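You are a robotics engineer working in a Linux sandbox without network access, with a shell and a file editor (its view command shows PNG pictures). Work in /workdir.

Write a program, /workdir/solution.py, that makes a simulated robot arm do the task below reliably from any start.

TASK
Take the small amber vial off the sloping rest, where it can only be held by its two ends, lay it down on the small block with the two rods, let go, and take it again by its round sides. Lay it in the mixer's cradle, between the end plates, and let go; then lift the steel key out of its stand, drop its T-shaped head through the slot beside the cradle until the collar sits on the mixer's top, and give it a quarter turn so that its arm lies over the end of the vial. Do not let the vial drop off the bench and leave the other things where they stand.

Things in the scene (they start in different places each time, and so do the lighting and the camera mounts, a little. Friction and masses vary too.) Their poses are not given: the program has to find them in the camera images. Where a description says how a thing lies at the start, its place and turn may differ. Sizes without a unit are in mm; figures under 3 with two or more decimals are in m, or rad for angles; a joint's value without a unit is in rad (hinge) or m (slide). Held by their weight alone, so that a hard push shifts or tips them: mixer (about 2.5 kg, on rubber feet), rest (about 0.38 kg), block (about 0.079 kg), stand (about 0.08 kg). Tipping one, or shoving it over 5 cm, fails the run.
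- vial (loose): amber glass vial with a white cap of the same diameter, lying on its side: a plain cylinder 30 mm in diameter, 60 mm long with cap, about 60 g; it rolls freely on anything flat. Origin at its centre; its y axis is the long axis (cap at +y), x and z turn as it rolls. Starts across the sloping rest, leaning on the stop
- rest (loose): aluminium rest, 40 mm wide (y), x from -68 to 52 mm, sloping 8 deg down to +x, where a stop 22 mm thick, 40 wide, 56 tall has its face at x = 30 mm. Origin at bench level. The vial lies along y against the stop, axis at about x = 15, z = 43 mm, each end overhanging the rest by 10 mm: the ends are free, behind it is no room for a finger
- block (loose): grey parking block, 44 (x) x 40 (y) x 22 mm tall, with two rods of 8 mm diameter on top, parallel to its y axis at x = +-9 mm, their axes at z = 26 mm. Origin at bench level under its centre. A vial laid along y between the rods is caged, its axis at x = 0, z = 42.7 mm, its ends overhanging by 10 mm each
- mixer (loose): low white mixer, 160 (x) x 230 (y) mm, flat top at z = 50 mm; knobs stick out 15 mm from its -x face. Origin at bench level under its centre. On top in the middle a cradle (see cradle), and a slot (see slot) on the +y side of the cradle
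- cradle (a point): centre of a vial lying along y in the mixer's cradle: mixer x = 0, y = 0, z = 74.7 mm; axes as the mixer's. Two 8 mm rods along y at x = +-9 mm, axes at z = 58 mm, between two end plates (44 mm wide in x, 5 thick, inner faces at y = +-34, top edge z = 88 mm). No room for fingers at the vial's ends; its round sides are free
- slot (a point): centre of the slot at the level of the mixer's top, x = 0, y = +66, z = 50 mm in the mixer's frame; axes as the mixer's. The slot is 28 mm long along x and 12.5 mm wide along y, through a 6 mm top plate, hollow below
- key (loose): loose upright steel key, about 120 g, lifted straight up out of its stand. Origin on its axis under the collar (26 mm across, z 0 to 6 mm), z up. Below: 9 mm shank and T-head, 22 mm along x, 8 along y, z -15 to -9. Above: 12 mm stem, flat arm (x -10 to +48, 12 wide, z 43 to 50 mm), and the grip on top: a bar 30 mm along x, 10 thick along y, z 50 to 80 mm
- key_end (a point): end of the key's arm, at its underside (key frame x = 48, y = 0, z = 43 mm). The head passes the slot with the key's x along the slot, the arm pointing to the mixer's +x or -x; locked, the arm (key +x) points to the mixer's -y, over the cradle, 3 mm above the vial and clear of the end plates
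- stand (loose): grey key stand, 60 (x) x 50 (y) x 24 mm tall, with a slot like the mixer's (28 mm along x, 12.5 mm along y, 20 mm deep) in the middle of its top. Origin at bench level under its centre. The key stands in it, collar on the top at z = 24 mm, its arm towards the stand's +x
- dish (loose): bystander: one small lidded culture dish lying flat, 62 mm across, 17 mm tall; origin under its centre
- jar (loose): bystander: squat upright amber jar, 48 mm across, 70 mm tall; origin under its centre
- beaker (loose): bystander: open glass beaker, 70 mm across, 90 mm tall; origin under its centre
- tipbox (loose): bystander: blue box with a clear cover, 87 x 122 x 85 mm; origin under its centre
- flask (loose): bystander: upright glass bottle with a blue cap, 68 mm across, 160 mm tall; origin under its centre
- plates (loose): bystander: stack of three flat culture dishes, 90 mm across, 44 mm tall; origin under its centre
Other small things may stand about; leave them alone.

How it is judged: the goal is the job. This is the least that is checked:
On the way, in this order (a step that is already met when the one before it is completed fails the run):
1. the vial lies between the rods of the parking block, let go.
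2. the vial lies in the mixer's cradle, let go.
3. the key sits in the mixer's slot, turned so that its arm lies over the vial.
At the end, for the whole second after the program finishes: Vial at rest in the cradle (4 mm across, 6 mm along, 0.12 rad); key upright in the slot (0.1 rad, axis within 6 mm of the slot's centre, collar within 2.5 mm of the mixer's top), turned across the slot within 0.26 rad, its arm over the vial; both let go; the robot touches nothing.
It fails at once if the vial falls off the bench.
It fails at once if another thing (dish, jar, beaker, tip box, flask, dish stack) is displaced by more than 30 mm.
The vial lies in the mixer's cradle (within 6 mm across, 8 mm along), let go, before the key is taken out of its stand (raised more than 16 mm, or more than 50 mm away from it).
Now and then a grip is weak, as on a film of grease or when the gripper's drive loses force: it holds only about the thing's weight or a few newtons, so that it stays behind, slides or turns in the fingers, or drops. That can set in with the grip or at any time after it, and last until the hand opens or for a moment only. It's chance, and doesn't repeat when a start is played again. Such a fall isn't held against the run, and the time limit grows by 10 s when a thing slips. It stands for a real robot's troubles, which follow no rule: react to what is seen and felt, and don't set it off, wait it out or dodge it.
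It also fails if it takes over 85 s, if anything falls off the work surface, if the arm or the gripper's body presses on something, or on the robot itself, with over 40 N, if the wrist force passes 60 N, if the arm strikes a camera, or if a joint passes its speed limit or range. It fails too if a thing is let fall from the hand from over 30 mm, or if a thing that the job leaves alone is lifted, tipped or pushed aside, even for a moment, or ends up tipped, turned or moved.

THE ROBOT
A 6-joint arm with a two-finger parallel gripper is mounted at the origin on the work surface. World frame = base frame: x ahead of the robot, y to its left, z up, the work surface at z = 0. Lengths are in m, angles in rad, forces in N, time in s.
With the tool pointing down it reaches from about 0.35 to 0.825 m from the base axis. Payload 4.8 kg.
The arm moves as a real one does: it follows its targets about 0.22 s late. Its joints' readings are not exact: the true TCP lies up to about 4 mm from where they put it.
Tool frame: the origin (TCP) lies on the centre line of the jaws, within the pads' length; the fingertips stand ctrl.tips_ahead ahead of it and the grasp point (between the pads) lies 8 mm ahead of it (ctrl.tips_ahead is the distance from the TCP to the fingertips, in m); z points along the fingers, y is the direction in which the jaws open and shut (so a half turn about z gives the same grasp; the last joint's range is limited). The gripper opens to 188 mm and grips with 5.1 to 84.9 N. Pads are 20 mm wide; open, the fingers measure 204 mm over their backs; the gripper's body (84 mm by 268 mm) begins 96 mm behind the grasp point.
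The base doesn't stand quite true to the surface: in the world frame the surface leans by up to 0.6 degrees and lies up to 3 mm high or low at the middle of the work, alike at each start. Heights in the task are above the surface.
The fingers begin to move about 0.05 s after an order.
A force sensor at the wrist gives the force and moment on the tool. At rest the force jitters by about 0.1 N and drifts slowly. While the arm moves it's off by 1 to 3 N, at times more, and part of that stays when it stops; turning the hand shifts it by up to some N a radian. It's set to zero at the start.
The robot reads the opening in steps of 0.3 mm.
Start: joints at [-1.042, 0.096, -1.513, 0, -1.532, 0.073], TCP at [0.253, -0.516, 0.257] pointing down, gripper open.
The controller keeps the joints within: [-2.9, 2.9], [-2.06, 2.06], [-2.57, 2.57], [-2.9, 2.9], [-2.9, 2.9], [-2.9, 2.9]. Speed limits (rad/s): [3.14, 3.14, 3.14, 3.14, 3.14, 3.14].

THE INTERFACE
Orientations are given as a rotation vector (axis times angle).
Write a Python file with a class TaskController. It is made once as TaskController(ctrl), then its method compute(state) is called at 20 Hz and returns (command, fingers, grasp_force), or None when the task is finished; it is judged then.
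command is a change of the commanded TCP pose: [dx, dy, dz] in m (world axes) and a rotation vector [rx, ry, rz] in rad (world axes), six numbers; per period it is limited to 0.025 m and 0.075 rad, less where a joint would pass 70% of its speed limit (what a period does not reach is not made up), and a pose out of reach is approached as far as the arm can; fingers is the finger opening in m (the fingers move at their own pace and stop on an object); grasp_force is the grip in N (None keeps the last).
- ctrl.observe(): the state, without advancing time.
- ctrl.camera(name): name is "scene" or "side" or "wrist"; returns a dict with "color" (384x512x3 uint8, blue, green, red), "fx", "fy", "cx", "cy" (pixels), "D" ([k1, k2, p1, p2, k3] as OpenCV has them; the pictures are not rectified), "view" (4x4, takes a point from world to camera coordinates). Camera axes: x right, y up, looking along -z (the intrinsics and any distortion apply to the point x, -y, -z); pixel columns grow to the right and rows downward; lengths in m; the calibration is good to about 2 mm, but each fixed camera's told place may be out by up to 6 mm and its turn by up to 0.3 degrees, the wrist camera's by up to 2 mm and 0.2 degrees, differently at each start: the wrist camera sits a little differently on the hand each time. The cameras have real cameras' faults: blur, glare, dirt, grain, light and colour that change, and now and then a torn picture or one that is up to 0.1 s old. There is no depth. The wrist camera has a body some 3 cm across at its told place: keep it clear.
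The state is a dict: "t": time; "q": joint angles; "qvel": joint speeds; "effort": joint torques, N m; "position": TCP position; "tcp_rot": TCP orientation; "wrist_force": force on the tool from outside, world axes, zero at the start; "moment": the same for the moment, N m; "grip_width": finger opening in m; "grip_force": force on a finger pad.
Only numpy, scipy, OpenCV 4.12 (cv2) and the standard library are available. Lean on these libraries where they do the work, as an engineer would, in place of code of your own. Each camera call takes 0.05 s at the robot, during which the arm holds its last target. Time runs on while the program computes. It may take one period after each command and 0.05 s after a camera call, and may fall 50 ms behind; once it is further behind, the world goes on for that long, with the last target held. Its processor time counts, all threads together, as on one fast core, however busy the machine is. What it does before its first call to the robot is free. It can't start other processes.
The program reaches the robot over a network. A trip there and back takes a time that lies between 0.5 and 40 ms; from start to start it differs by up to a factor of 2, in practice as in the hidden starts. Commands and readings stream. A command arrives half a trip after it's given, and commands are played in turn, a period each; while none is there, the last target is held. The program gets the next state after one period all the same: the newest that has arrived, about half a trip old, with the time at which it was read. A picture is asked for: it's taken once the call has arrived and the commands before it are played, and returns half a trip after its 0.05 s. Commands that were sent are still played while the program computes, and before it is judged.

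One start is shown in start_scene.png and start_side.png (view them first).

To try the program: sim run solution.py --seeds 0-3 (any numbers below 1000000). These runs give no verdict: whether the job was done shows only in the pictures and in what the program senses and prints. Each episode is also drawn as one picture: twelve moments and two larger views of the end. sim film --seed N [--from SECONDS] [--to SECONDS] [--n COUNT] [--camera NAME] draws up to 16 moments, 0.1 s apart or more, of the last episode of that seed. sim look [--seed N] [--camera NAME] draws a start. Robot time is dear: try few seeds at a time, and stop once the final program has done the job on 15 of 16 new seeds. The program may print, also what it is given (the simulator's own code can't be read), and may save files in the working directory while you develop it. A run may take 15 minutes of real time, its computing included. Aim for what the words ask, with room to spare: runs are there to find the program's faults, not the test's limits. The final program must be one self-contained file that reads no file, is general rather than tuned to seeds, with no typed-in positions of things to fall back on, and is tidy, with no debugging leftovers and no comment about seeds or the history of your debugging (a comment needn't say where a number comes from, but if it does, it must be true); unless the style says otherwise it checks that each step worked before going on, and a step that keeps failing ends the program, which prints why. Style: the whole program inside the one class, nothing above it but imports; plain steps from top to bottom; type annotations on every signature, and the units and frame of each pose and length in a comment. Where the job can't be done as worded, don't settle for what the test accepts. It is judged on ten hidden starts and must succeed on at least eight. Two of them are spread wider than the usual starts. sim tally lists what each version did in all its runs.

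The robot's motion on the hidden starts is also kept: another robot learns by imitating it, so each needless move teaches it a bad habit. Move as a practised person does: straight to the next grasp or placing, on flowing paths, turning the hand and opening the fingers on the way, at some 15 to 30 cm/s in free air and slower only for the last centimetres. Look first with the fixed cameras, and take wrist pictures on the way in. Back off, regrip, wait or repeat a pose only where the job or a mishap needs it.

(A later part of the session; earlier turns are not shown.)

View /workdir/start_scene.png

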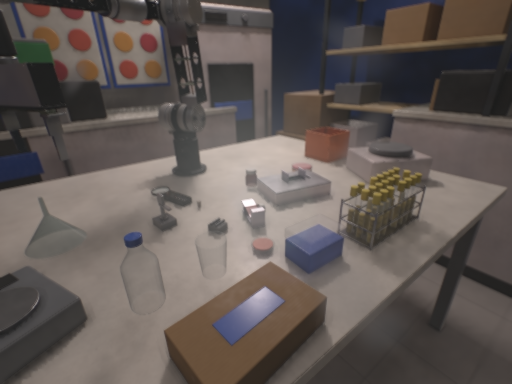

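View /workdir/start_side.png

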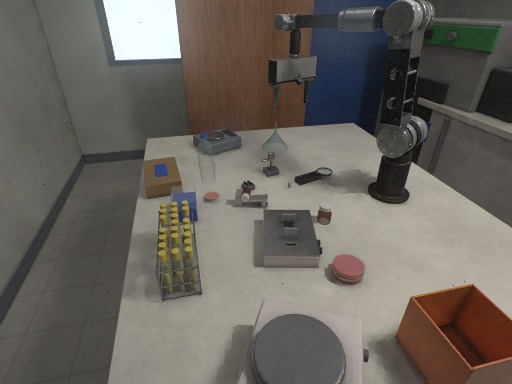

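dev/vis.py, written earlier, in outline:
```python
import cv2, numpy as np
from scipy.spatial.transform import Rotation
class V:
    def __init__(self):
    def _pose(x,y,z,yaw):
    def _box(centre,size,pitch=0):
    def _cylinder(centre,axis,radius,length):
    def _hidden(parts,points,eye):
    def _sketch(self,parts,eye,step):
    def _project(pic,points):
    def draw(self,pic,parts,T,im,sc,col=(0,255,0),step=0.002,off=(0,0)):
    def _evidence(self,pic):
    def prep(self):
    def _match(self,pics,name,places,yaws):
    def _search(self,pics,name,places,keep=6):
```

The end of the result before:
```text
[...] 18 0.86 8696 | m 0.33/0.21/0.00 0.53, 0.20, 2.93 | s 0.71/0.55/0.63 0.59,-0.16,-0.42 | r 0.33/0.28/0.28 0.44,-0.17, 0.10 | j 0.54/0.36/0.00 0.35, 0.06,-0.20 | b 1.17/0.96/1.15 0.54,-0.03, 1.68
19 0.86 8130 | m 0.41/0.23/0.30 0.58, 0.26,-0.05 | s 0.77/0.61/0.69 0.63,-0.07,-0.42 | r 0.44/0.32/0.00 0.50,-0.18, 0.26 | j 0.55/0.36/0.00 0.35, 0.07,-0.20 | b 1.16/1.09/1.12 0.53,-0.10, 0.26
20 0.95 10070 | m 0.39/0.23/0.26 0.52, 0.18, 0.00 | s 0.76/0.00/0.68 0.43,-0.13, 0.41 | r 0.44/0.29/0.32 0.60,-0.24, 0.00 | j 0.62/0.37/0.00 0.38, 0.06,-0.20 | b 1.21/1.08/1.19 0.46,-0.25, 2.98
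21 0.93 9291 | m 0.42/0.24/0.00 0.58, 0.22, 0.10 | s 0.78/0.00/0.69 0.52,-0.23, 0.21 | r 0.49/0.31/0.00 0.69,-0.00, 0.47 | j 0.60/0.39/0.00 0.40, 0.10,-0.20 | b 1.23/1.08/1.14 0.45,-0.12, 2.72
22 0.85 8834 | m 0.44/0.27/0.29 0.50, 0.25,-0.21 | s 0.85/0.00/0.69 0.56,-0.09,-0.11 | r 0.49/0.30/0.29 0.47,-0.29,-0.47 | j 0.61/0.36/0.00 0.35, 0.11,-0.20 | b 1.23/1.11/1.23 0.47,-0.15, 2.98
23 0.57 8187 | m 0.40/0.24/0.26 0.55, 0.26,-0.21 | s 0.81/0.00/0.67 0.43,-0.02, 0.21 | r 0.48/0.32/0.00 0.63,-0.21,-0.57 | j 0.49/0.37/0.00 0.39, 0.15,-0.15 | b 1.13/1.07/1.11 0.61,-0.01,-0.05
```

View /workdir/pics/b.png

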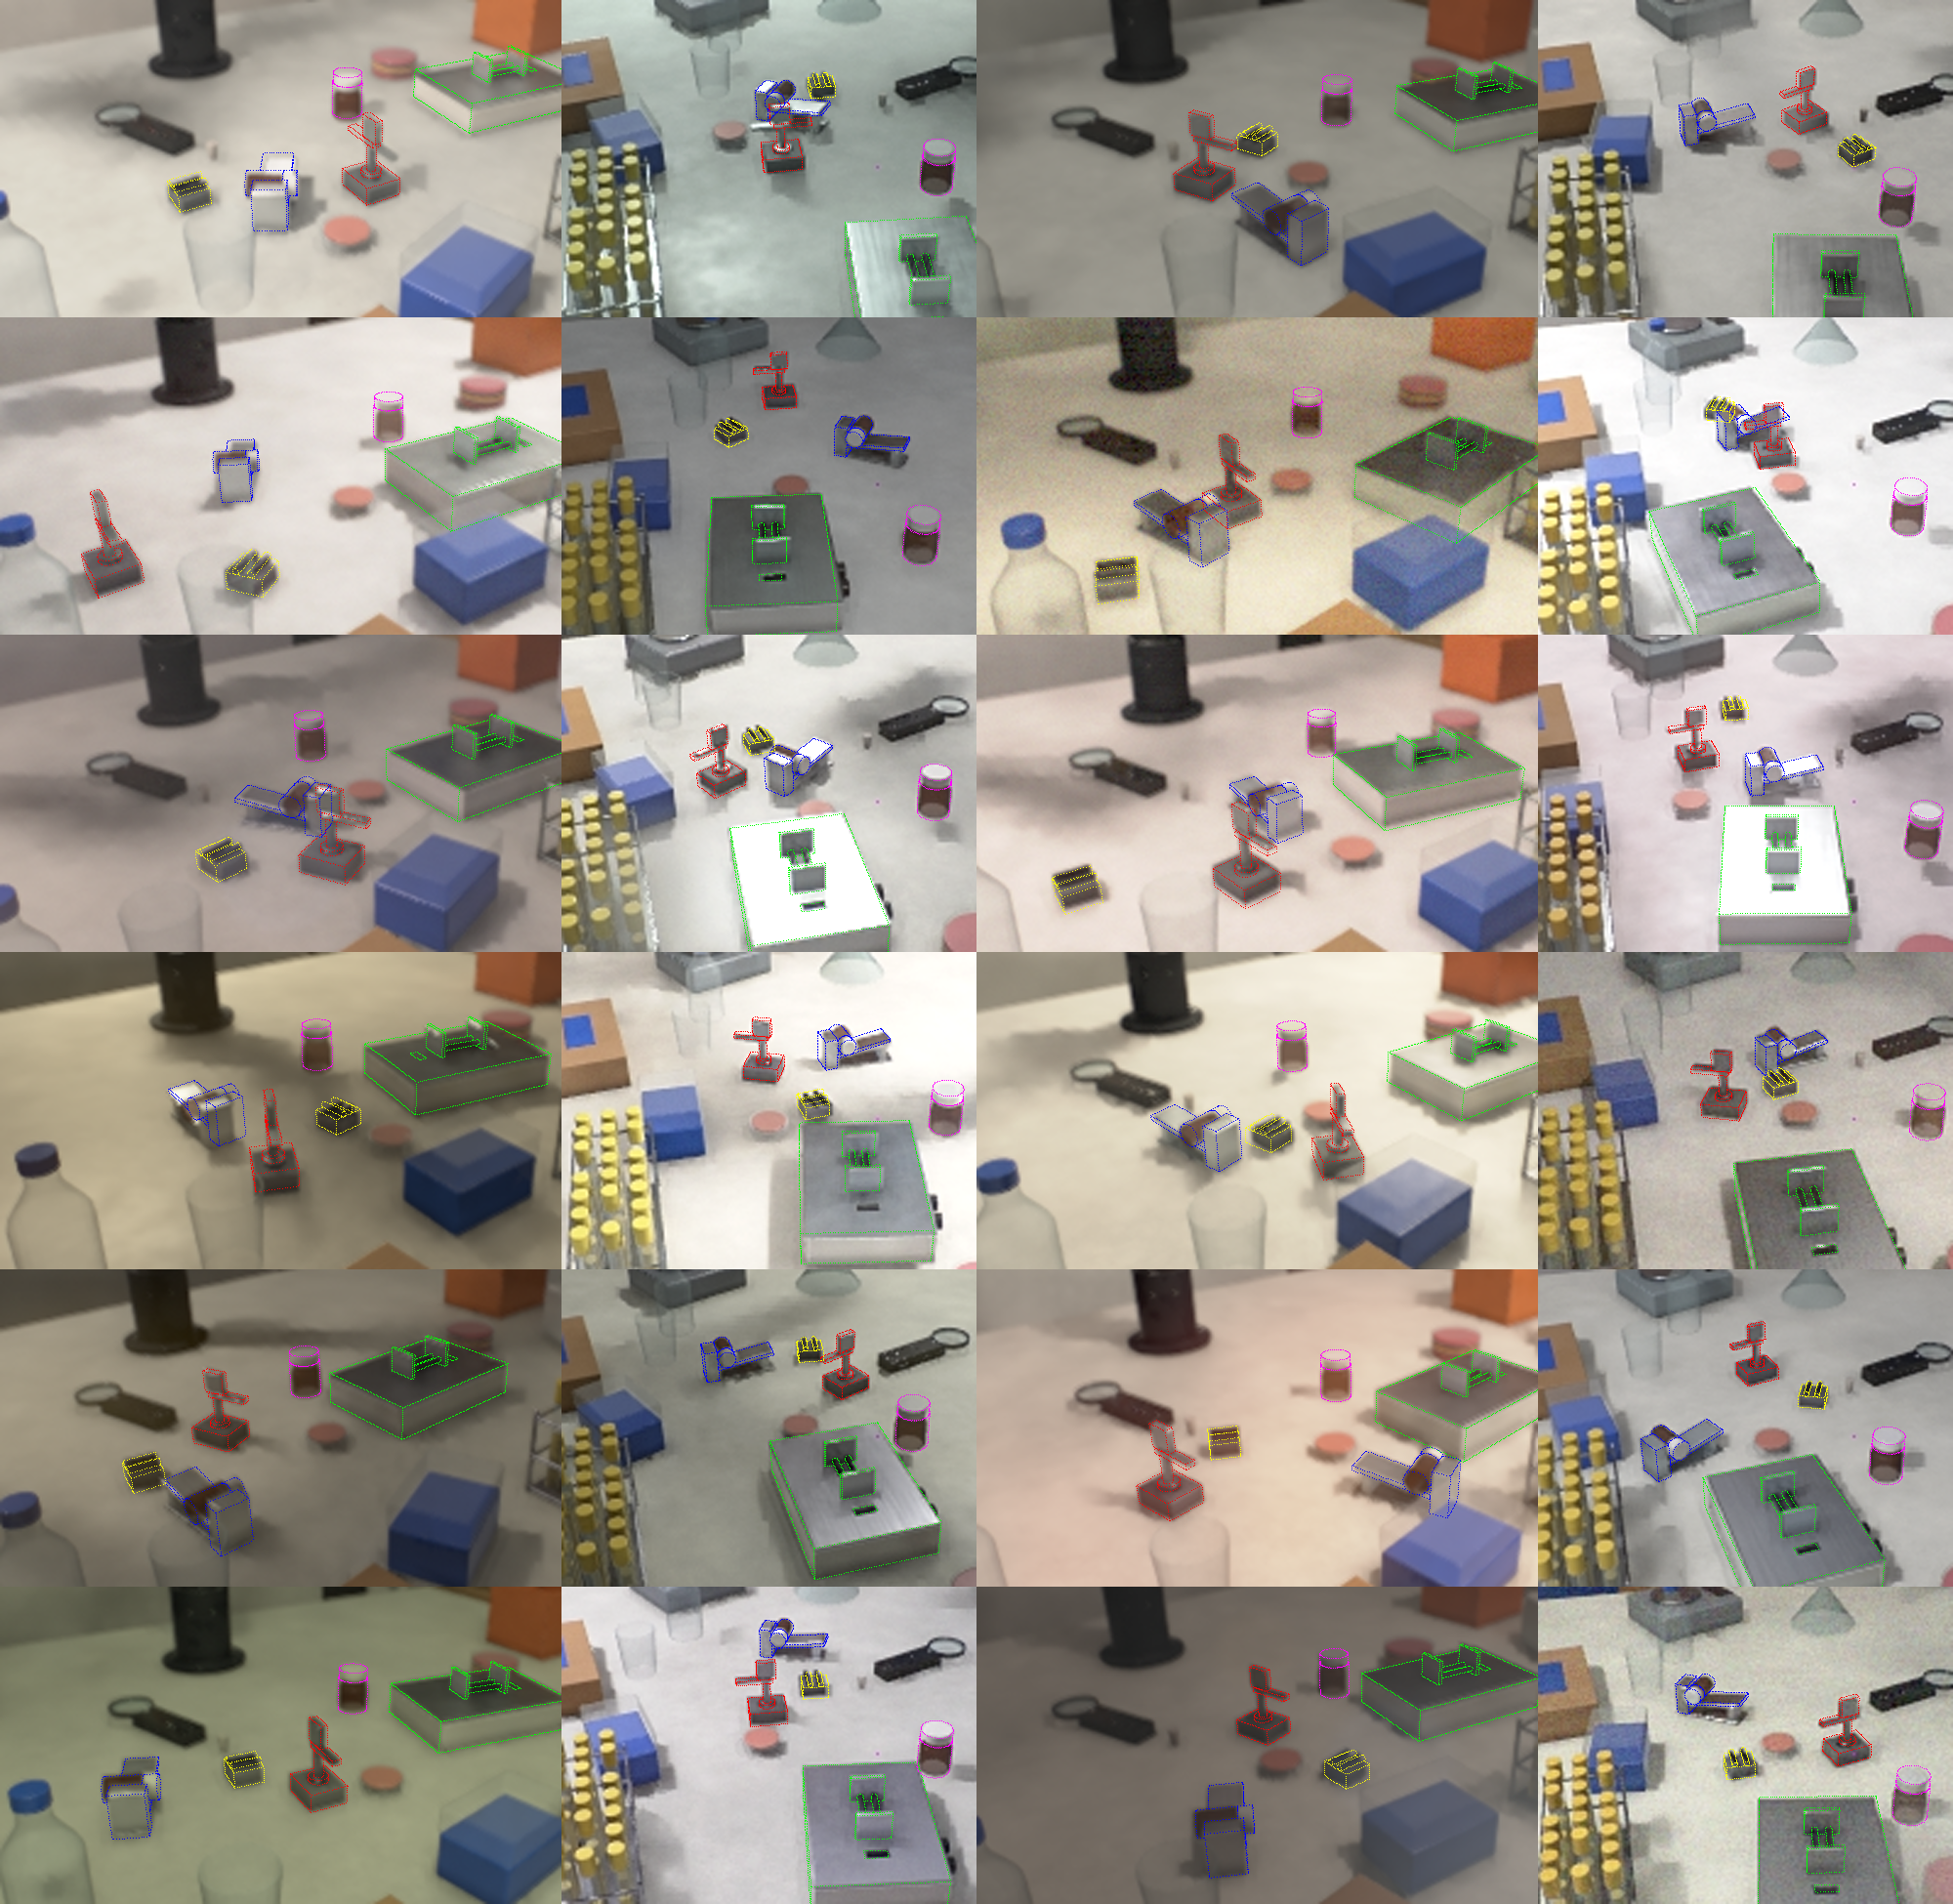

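```bash
cd /workdir; cat >> dev/vis.py <<'E'
    def _fit(self,pic,parts,T,free,screens=(),reach=(5,3,2),step=0.002):
        img=np.sqrt(pic['color'].astype(np.float32)+8)
        eye=np.linalg.inv(pic['view'])[:3,3]
        sig=np.array(free,float); start=T.copy(); moved=np.zeros(6)
        for r in reach:
            local=np.linalg.solve(T,np.r_[eye,1])[:3]
            p,t=self._sketch(parts,local,step)
            w=p@T[:3,:3].T+T[:3,3]
            uv=self._project(pic,w)
            d=self._project(pic,w+1e-4*t@T[:3,:3].T)-uv
            L=np.linalg.norm(d,axis=1); ok=(uv>6).all(1)&(uv<[505,305]).all(1)&(L>.03)
            for sp,ST in screens:
                inv=np.linalg.inv(ST); ok&=~self._hidden(sp,w@inv[:3,:3].T+inv[:3,3],inv[:3,:3]@eye+inv[:3,3])
            p,w,uv,d=p[ok],w[ok],uv[ok],d[ok]/L[ok,None]
            n=d[:,::-1]*[-1,1]
            mv=np.concatenate([np.broadcast_to(np.eye(3)[:,None],(3,len(p),3)),np.cross(np.eye(3)[:,None],p)])@T[:3,:3].T
            J=((self._project(pic,w+1e-4*mv)-uv)*n).sum(-1).T*1e4*sig
            s=np.arange(-r-1.5,r+1.6,0.5)
            prof=0
            for a in (-1.5,0,1.5):
                q=((uv+a*d)[:,None]+s[:,None]*n[:,None]).astype(np.float32)
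                prof=prof+cv2.remap(img,q,None,cv2.INTER_LINEAR)/3
            g=np.linalg.norm(prof[:,4:]-prof[:,:-4],axis=2); s=s[2:-2]
            a,b,c=g[:,:-2],g[:,1:-1],g[:,2:]
            at=s[1:-1]+0.25*(a-c)/np.minimum(a-2*b+c,-1e-6)
            strength=np.where((b>=a)&(b>c),b*b/(b*b+0.6**2)*b/(g.max(1,keepdims=True)+1e-6),0)
            at=np.where(strength>0,at,0)
            x=np.zeros(6)
            for sc in np.linspace(r*.6,max(.6,r*.25),5):
                e=at-(J@x)[:,None]
                like=strength*np.exp(-.5*(e/sc)**2)
                wt=like/(like.sum(1,keepdims=True)+0.25)
                W=wt.sum(1)*0.3
                x=np.linalg.solve((J.T*W)@J+np.eye(6),J.T@((wt*at).sum(1)*.3)-moved)
            moved+=x
            D=np.eye(4);D[:3,3]=(x*sig)[:3];D[:3,:3]=Rotation.from_rotvec((x*sig)[3:]).as_matrix()
            T=T@D
        return T,like.max(1).mean(),len(p)
E
cat > dev/ft.py <<'E'
import sys;sys.path.insert(0,'dev')
from vis import *
import pickle,time
np.set_printoptions(precision=1,suppress=True,linewidth=200)
v=V();log,pics=pickle.load(open('data/survey.pkl','rb'));co=pickle.load(open('data/coarse.pkl','rb'))
ims=[]
for name in ('rest','block','stand','mixer'):
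  T0=v._pose(*co[3][name][0,1:])
  for k,(tag,c,a,b) in enumerate(pics[2:]):
    u=v._project(c,T0[:3,3]+[0,0,.03])
    if tag=='mid' or not (40<u[0]<470 and 20<u[1]<260): continue
    t=time.process_time()
    T,q,n=v._fit(c,v.parts[name],T0,[.01,.01,.005,0,0,.1],reach=(12,8,5,3,2,2),step=.004 if name=='mixer' else .002)
    print(name,k,T[:3,3]*1e3,round(np.degrees(np.arctan2(T[1,0],T[0,0])),2),round(q,2),n,round(time.process_time()-t,3),a['position']*1e3)
    sc,h=(4,60) if name!='mixer' else (2,120)
    x0,y0=int(np.clip(u[0]-h,0,512-2*h)),int(np.clip(u[1]-h,0,384-2*h))
    im=cv2.resize(c['color'][y0:y0+2*h,x0:x0+2*h],None,fx=sc,fy=sc,interpolation=cv2.INTER_CUBIC);im=cv2.convertScaleAbs(im,alpha=1.5)
    v.draw(c,v.parts[name],T,im,sc,off=(x0,y0),step=.001);ims.append(im)
ims+=[0*ims[0]]*(-len(ims)%4)
cv2.imwrite('pics/a.png',np.vstack([np.hstack(ims[i:i+4]) for i in range(0,len(ims),4)][:5]))
# tall things
def ray(c,u):
    K=np.array([[c['fx'],0,c['cx']],[0,c['fy'],c['cy']],[0,0,1]]);x,y=cv2.undistortPoints(np.array([[u]],float),K,c['D'])[0,0]
    M=np.linalg.inv(c['view']);d=M[:3,:3]@[x,-y,-1];return M[:3,3],d/np.linalg.norm(d)
def tri(d,u1,u2):
    (o1,d1),(o2,d2)=ray(d['scene'],u1),ray(d['side'],u2);t=np.linalg.lstsq(np.c_[d1,-d2],o2-o1)[0];return (o1+t[0]*d1)*1e3,(o2+t[1]*d2)*1e3
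for i,u1,u2,f1,f2 in ((0,(124,221),(220,135),(33,192),(279,126)),(1,(122,218),(217,135),(30,193),(275,123)),(3,(128,225),(210,140),(42,190),(277,131)),(2,(100,227),(223,133),(42,194),(281,125))):
    d=pickle.load(open(f'data/start{i}.pkl','rb'));print('flask',tri(d,u1,u2),'funnel',tri(d,f1,f2))
d=pickle.load(open(f'data/start0.pkl','rb'));print('tube',tri(d,(351,186),(187,202)))
E
python3 dev/ft.py
```

View /workdir/pics/a.png

```text
rest 1 [ 487.4 -334.     0.4] -17.78 0.7 352 0.023 [ 468.9 -321.8  226.3]
rest 3 [ 487.9 -334.5   -1.1] -17.75 0.61 387 0.018 [ 489.1 -321.8  116.8]
rest 5 [ 490.9 -335.2   -0.6] -17.89 0.54 319 0.018 [ 489.2 -221.6  126.2]
block 1 [ 562.2 -205.5   -9.7] 1.27 0.57 234 0.013 [ 468.9 -321.8  226.3]
block 3 [ 562.1 -205.2   -7.7] 1.33 0.58 250 0.015 [ 489.1 -321.8  116.8]
block 5 [ 566.5 -206.5   -7. ] 0.25 0.53 261 0.015 [ 489.2 -221.6  126.2]
block 7 [ 561.5 -209.9   -3.8] 1.05 0.64 244 0.014 [ 566.  -191.7  126.2]
block 9 [ 563.1 -214.2   -6.7] 1.37 0.56 249 0.016 [ 566.2 -191.6   86.3]
block 11 [ 563.5 -212.5   -7.3] 0.96 0.58 274 0.016 [456.2 -87.5 206.2]
block 13 [ 563.5 -211.5   -4. ] 1.21 0.54 274 0.013 [456.2 -87.6 141.7]
stand 1 [452.5 -97.7  -2.3] 26.4 0.6 424 0.019 [ 468.9 -321.8  226.3]
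stand 9 [ 453.5 -102.6   -1.5] 26.84 0.39 424 0.019 [ 566.2 -191.6   86.3]
stand 11 [454.2 -99.9  -1. ] 24.95 0.36 362 0.017 [456.2 -87.5 206.2]
stand 13 [ 455.1 -100.    -0.6] 26.43 0.38 418 0.019 [456.2 -87.6 141.7]
stand 15 [ 457.4 -100.4   -0.1] 26.43 0.44 416 0.018 [456.   -1.8 155.9]
mixer 17 [549.1 169.7   0.3] 2.4 0.67 380 0.018 [539.3 218.3 256.2]
mixer 19 [549.  167.7  -0.2] 2.32 0.57 302 0.017 [539.2 218.4 136.4]
mixer 21 [549.7 170.1   0.2] 2.22 0.52 397 0.02 [539.  278.4 156.1]
flask (array([ 640. , -410.7,  164.4]), array([ 643.7, -408.9,  158.3])) funnel (array([ 322.1, -549.4,  146.9]), array([ 325.9, -546.7,  136. ]))
flask (array([ 640.8, -414.2,  154.5]), array([ 637.9, -415.8,  159.7])) funnel (array([ 321.6, -547.6,  133.9]), array([ 319.4, -549.4,  140.8]))
flask (array([ 679.6, -422.5,  158.4]), array([ 675. , -424.8,  165.8])) funnel (array([ 322.3, -546.6,  136.7]), array([ 319.4, -548.6,  145.3]))
flask (array([ 643.4, -458.3,  158.2]), array([ 647.8, -455.6,  150.1])) funnel (array([ 336.2, -544.2,  140. ]), array([ 337.3, -543.3,  136.6]))
tube (array([803.6, 120.9, 148.5]), array([805.4, 121.5, 147.6]))
```

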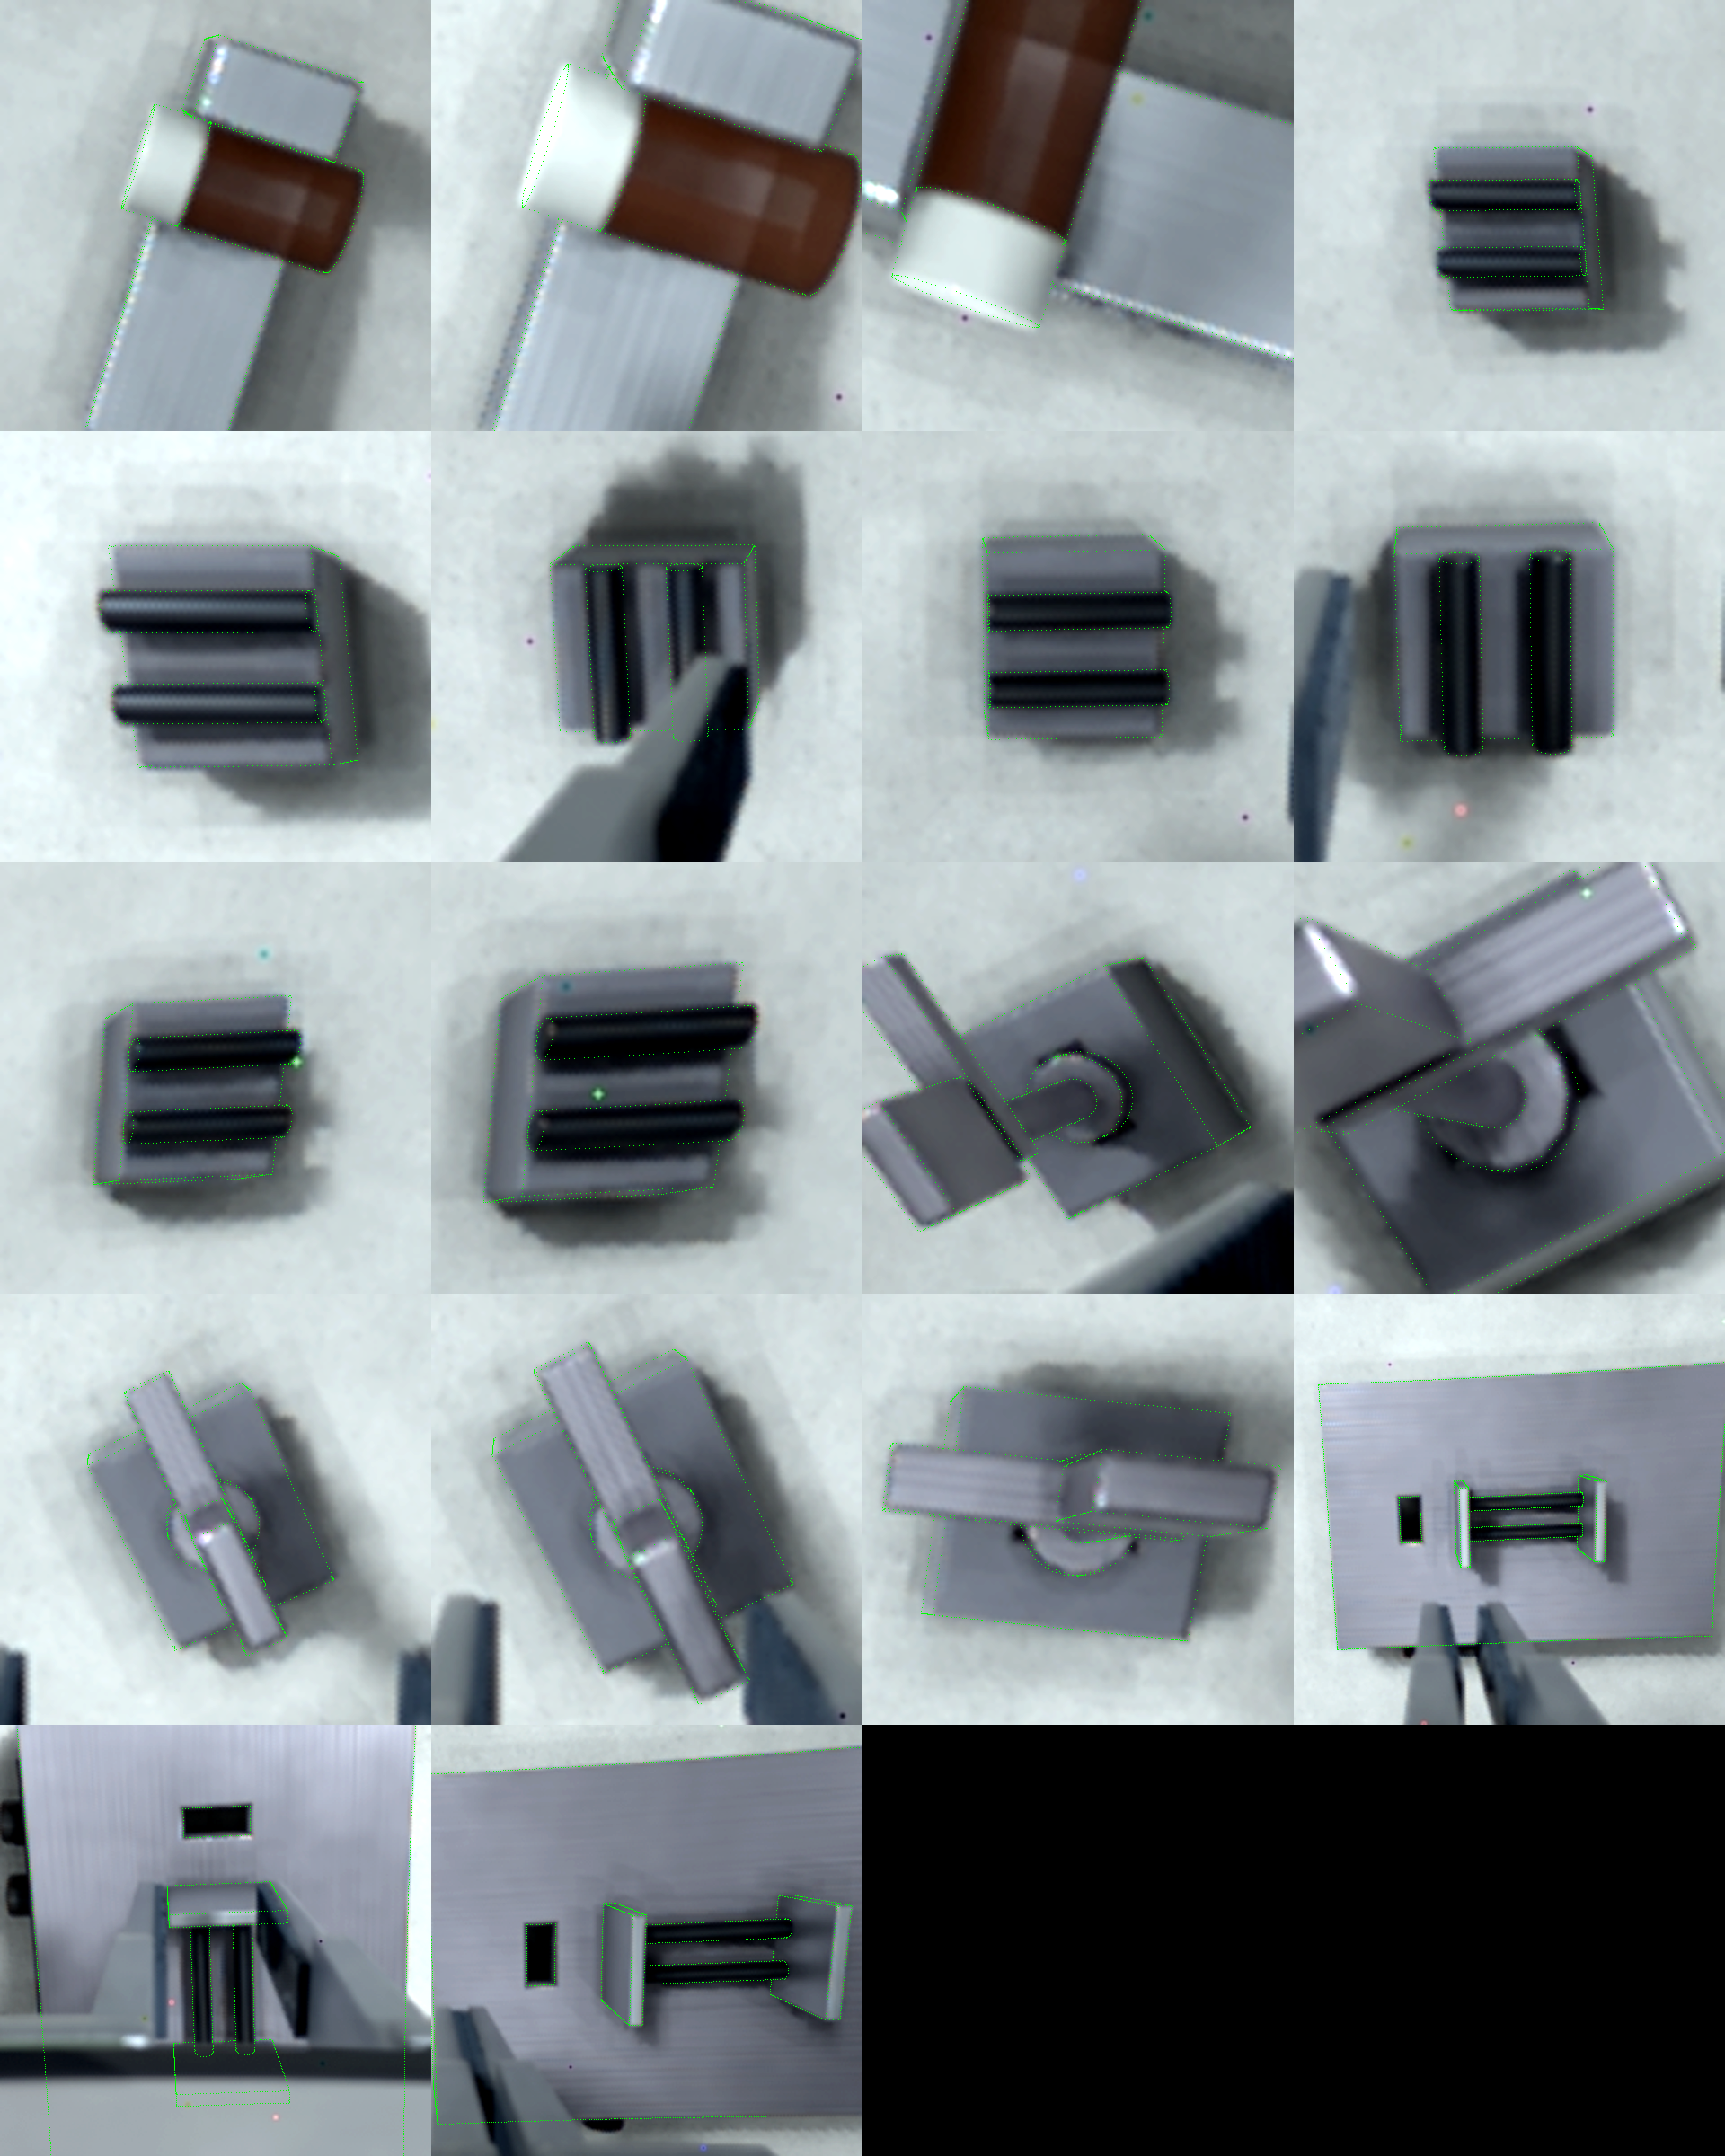

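```bash
cd /workdir; cat > dev/fl.py <<'E'
import sys;sys.path.insert(0,'dev')
from vis import *
import pickle
v=V();co=pickle.load(open('data/coarse.pkl','rb'))
grid=np.mgrid[0.2:0.9:0.004,-0.6:0.6:0.004,0.152:0.153].reshape(3,-1).T
for i in range(24):
    d=pickle.load(open(f'data/start{i}.pkl','rb'));S=[]
    for n in ('scene','side'):
        b,g,r=cv2.split(np.log(d[n]['color'].astype('f4')+12));blue=b-(g+r)/2
        m=cv2.GaussianBlur(blue,(0,0),2)-cv2.GaussianBlur(blue,(0,0),8)
        u=v._project(d[n],grid).astype('f4')
        S.append(m[np.round(u[:,1]).astype(int).clip(0,383),np.round(u[:,0]).astype(int).clip(0,511)])
    s=np.minimum(*S);f=grid[s.argmax()];sec=s[np.linalg.norm(grid-f,axis=1)>.05].max()
    o=''
    for n,dy in (('rest',0),('block',0),('block',np.pi/2)):
        T=v._pose(*co[i][n][0,1:])@v._pose(.015*(n=='rest'),0,0,dy);a,b=(np.linalg.inv(T)@np.r_[f,1])[:2]*1e3
        o+=f' {n} {a:5.0f} {b:5.0f} clr {np.hypot(max(abs(a)-42,0),max(abs(b)-134,0))-18:4.0f} |'
    print(i,f[:2].round(3),round(s.max(),2),round(sec,2),o)
E
python3 dev/fl.py
```

```text
0 [ 0.632 -0.416] 0.39 0.14  rest   -44  -317 clr  165 | block  -316   117 clr  256 | block   117   316 clr  179 |
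1 [ 0.64 -0.42] 0.32 0.16  rest   210  -370 clr  272 | block    61  -109 clr    1 | block  -109   -61 clr   49 |
2 [ 0.644 -0.456] 0.39 0.17  rest    25  -339 clr  187 | block  -130   143 clr   71 | block   143   130 clr   83 |
3 [ 0.676 -0.424] 0.44 0.15  rest   188   -30 clr  128 | block   123  -208 clr   92 | block  -208  -123 clr  148 |
4 [ 0.896 -0.148] 0.21 0.16  rest   427   187 clr  370 | block   271   155 clr  212 | block   155  -271 clr  160 |
5 [ 0.66 -0.42] 0.44 0.14  rest   227  -365 clr  278 | block  -233   289 clr  228 | block   289   233 clr  248 |
6 [ 0.66  -0.436] 0.44 0.15  rest   128   -83 clr   68 | block   -83   340 clr  192 | block   340    83 clr  280 |
7 [0.82  0.144] 0.19 0.15  rest    99   423 clr  277 | block   360   112 clr  300 | block   112  -360 clr  219 |
8 [ 0.648 -0.468] 0.34 0.19  rest   120     8 clr   60 | block    86  -422 clr  273 | block  -422   -86 clr  362 |
9 [ 0.668 -0.44 ] 0.34 0.15  rest   -32  -344 clr  192 | block  -241    95 clr  181 | block    95   241 clr  101 |
10 [ 0.652 -0.432] 0.4 0.16  rest  -270  -324 clr  279 | block  -155   240 clr  137 | block   240   155 clr  181 |
11 [ 0.676 -0.432] 0.29 0.19  rest    38  -306 clr  154 | block  -166    60 clr  106 | block    60   166 clr   19 |
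12 [ 0.616 -0.452] 0.31 0.15  rest   222  -215 clr  180 | block   163  -221 clr  131 | block  -221  -163 clr  163 |
13 [ 0.612 -0.464] 0.33 0.18  rest   -77  -321 clr  173 | block    21  -477 clr  325 | block  -477   -21 clr  417 |
14 [ 0.628 -0.428] 0.43 0.16  rest   337  -143 clr  277 | block  -116  -176 clr   67 | block  -176   116 clr  116 |
15 [ 0.696 -0.404] 0.41 0.18  rest    75  -211 clr   66 | block  -125    43 clr   65 | block    43   125 clr  -17 |
16 [ 0.708 -0.448] 0.32 0.15  rest   -61  -401 clr  249 | block   129  -250 clr  127 | block  -250  -129 clr  190 |
17 [ 0.636 -0.46 ] 0.34 0.18  rest   111  -381 clr  239 | block   111  -113 clr   51 | block  -113  -111 clr   53 |
18 [ 0.66  -0.416] 0.25 0.19  rest   183  -268 clr  176 | block  -397   -80 clr  337 | block   -80   397 clr  248 |
19 [ 0.66  -0.436] 0.38 0.13  rest    77  -286 clr  138 | block    39  -356 clr  204 | block  -356   -39 clr  296 |
20 [ 0.664 -0.424] 0.29 0.2  rest    50  -188 clr   36 | block  -233   135 clr  173 | block   135   233 clr  118 |
21 [ 0.612 -0.464] 0.42 0.22  rest  -297  -373 clr  331 | block  -289   245 clr  252 | block   245   289 clr  237 |
22 [ 0.652 -0.42 ] 0.49 0.18  rest   201   -31 clr  141 | block  -228   238 clr  195 | block   238   228 clr  199 |
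23 [ 0.648 -0.448] 0.33 0.09  rest   133  -188 clr   87 | block    62  -431 clr  280 | block  -431   -62 clr  371 |
```

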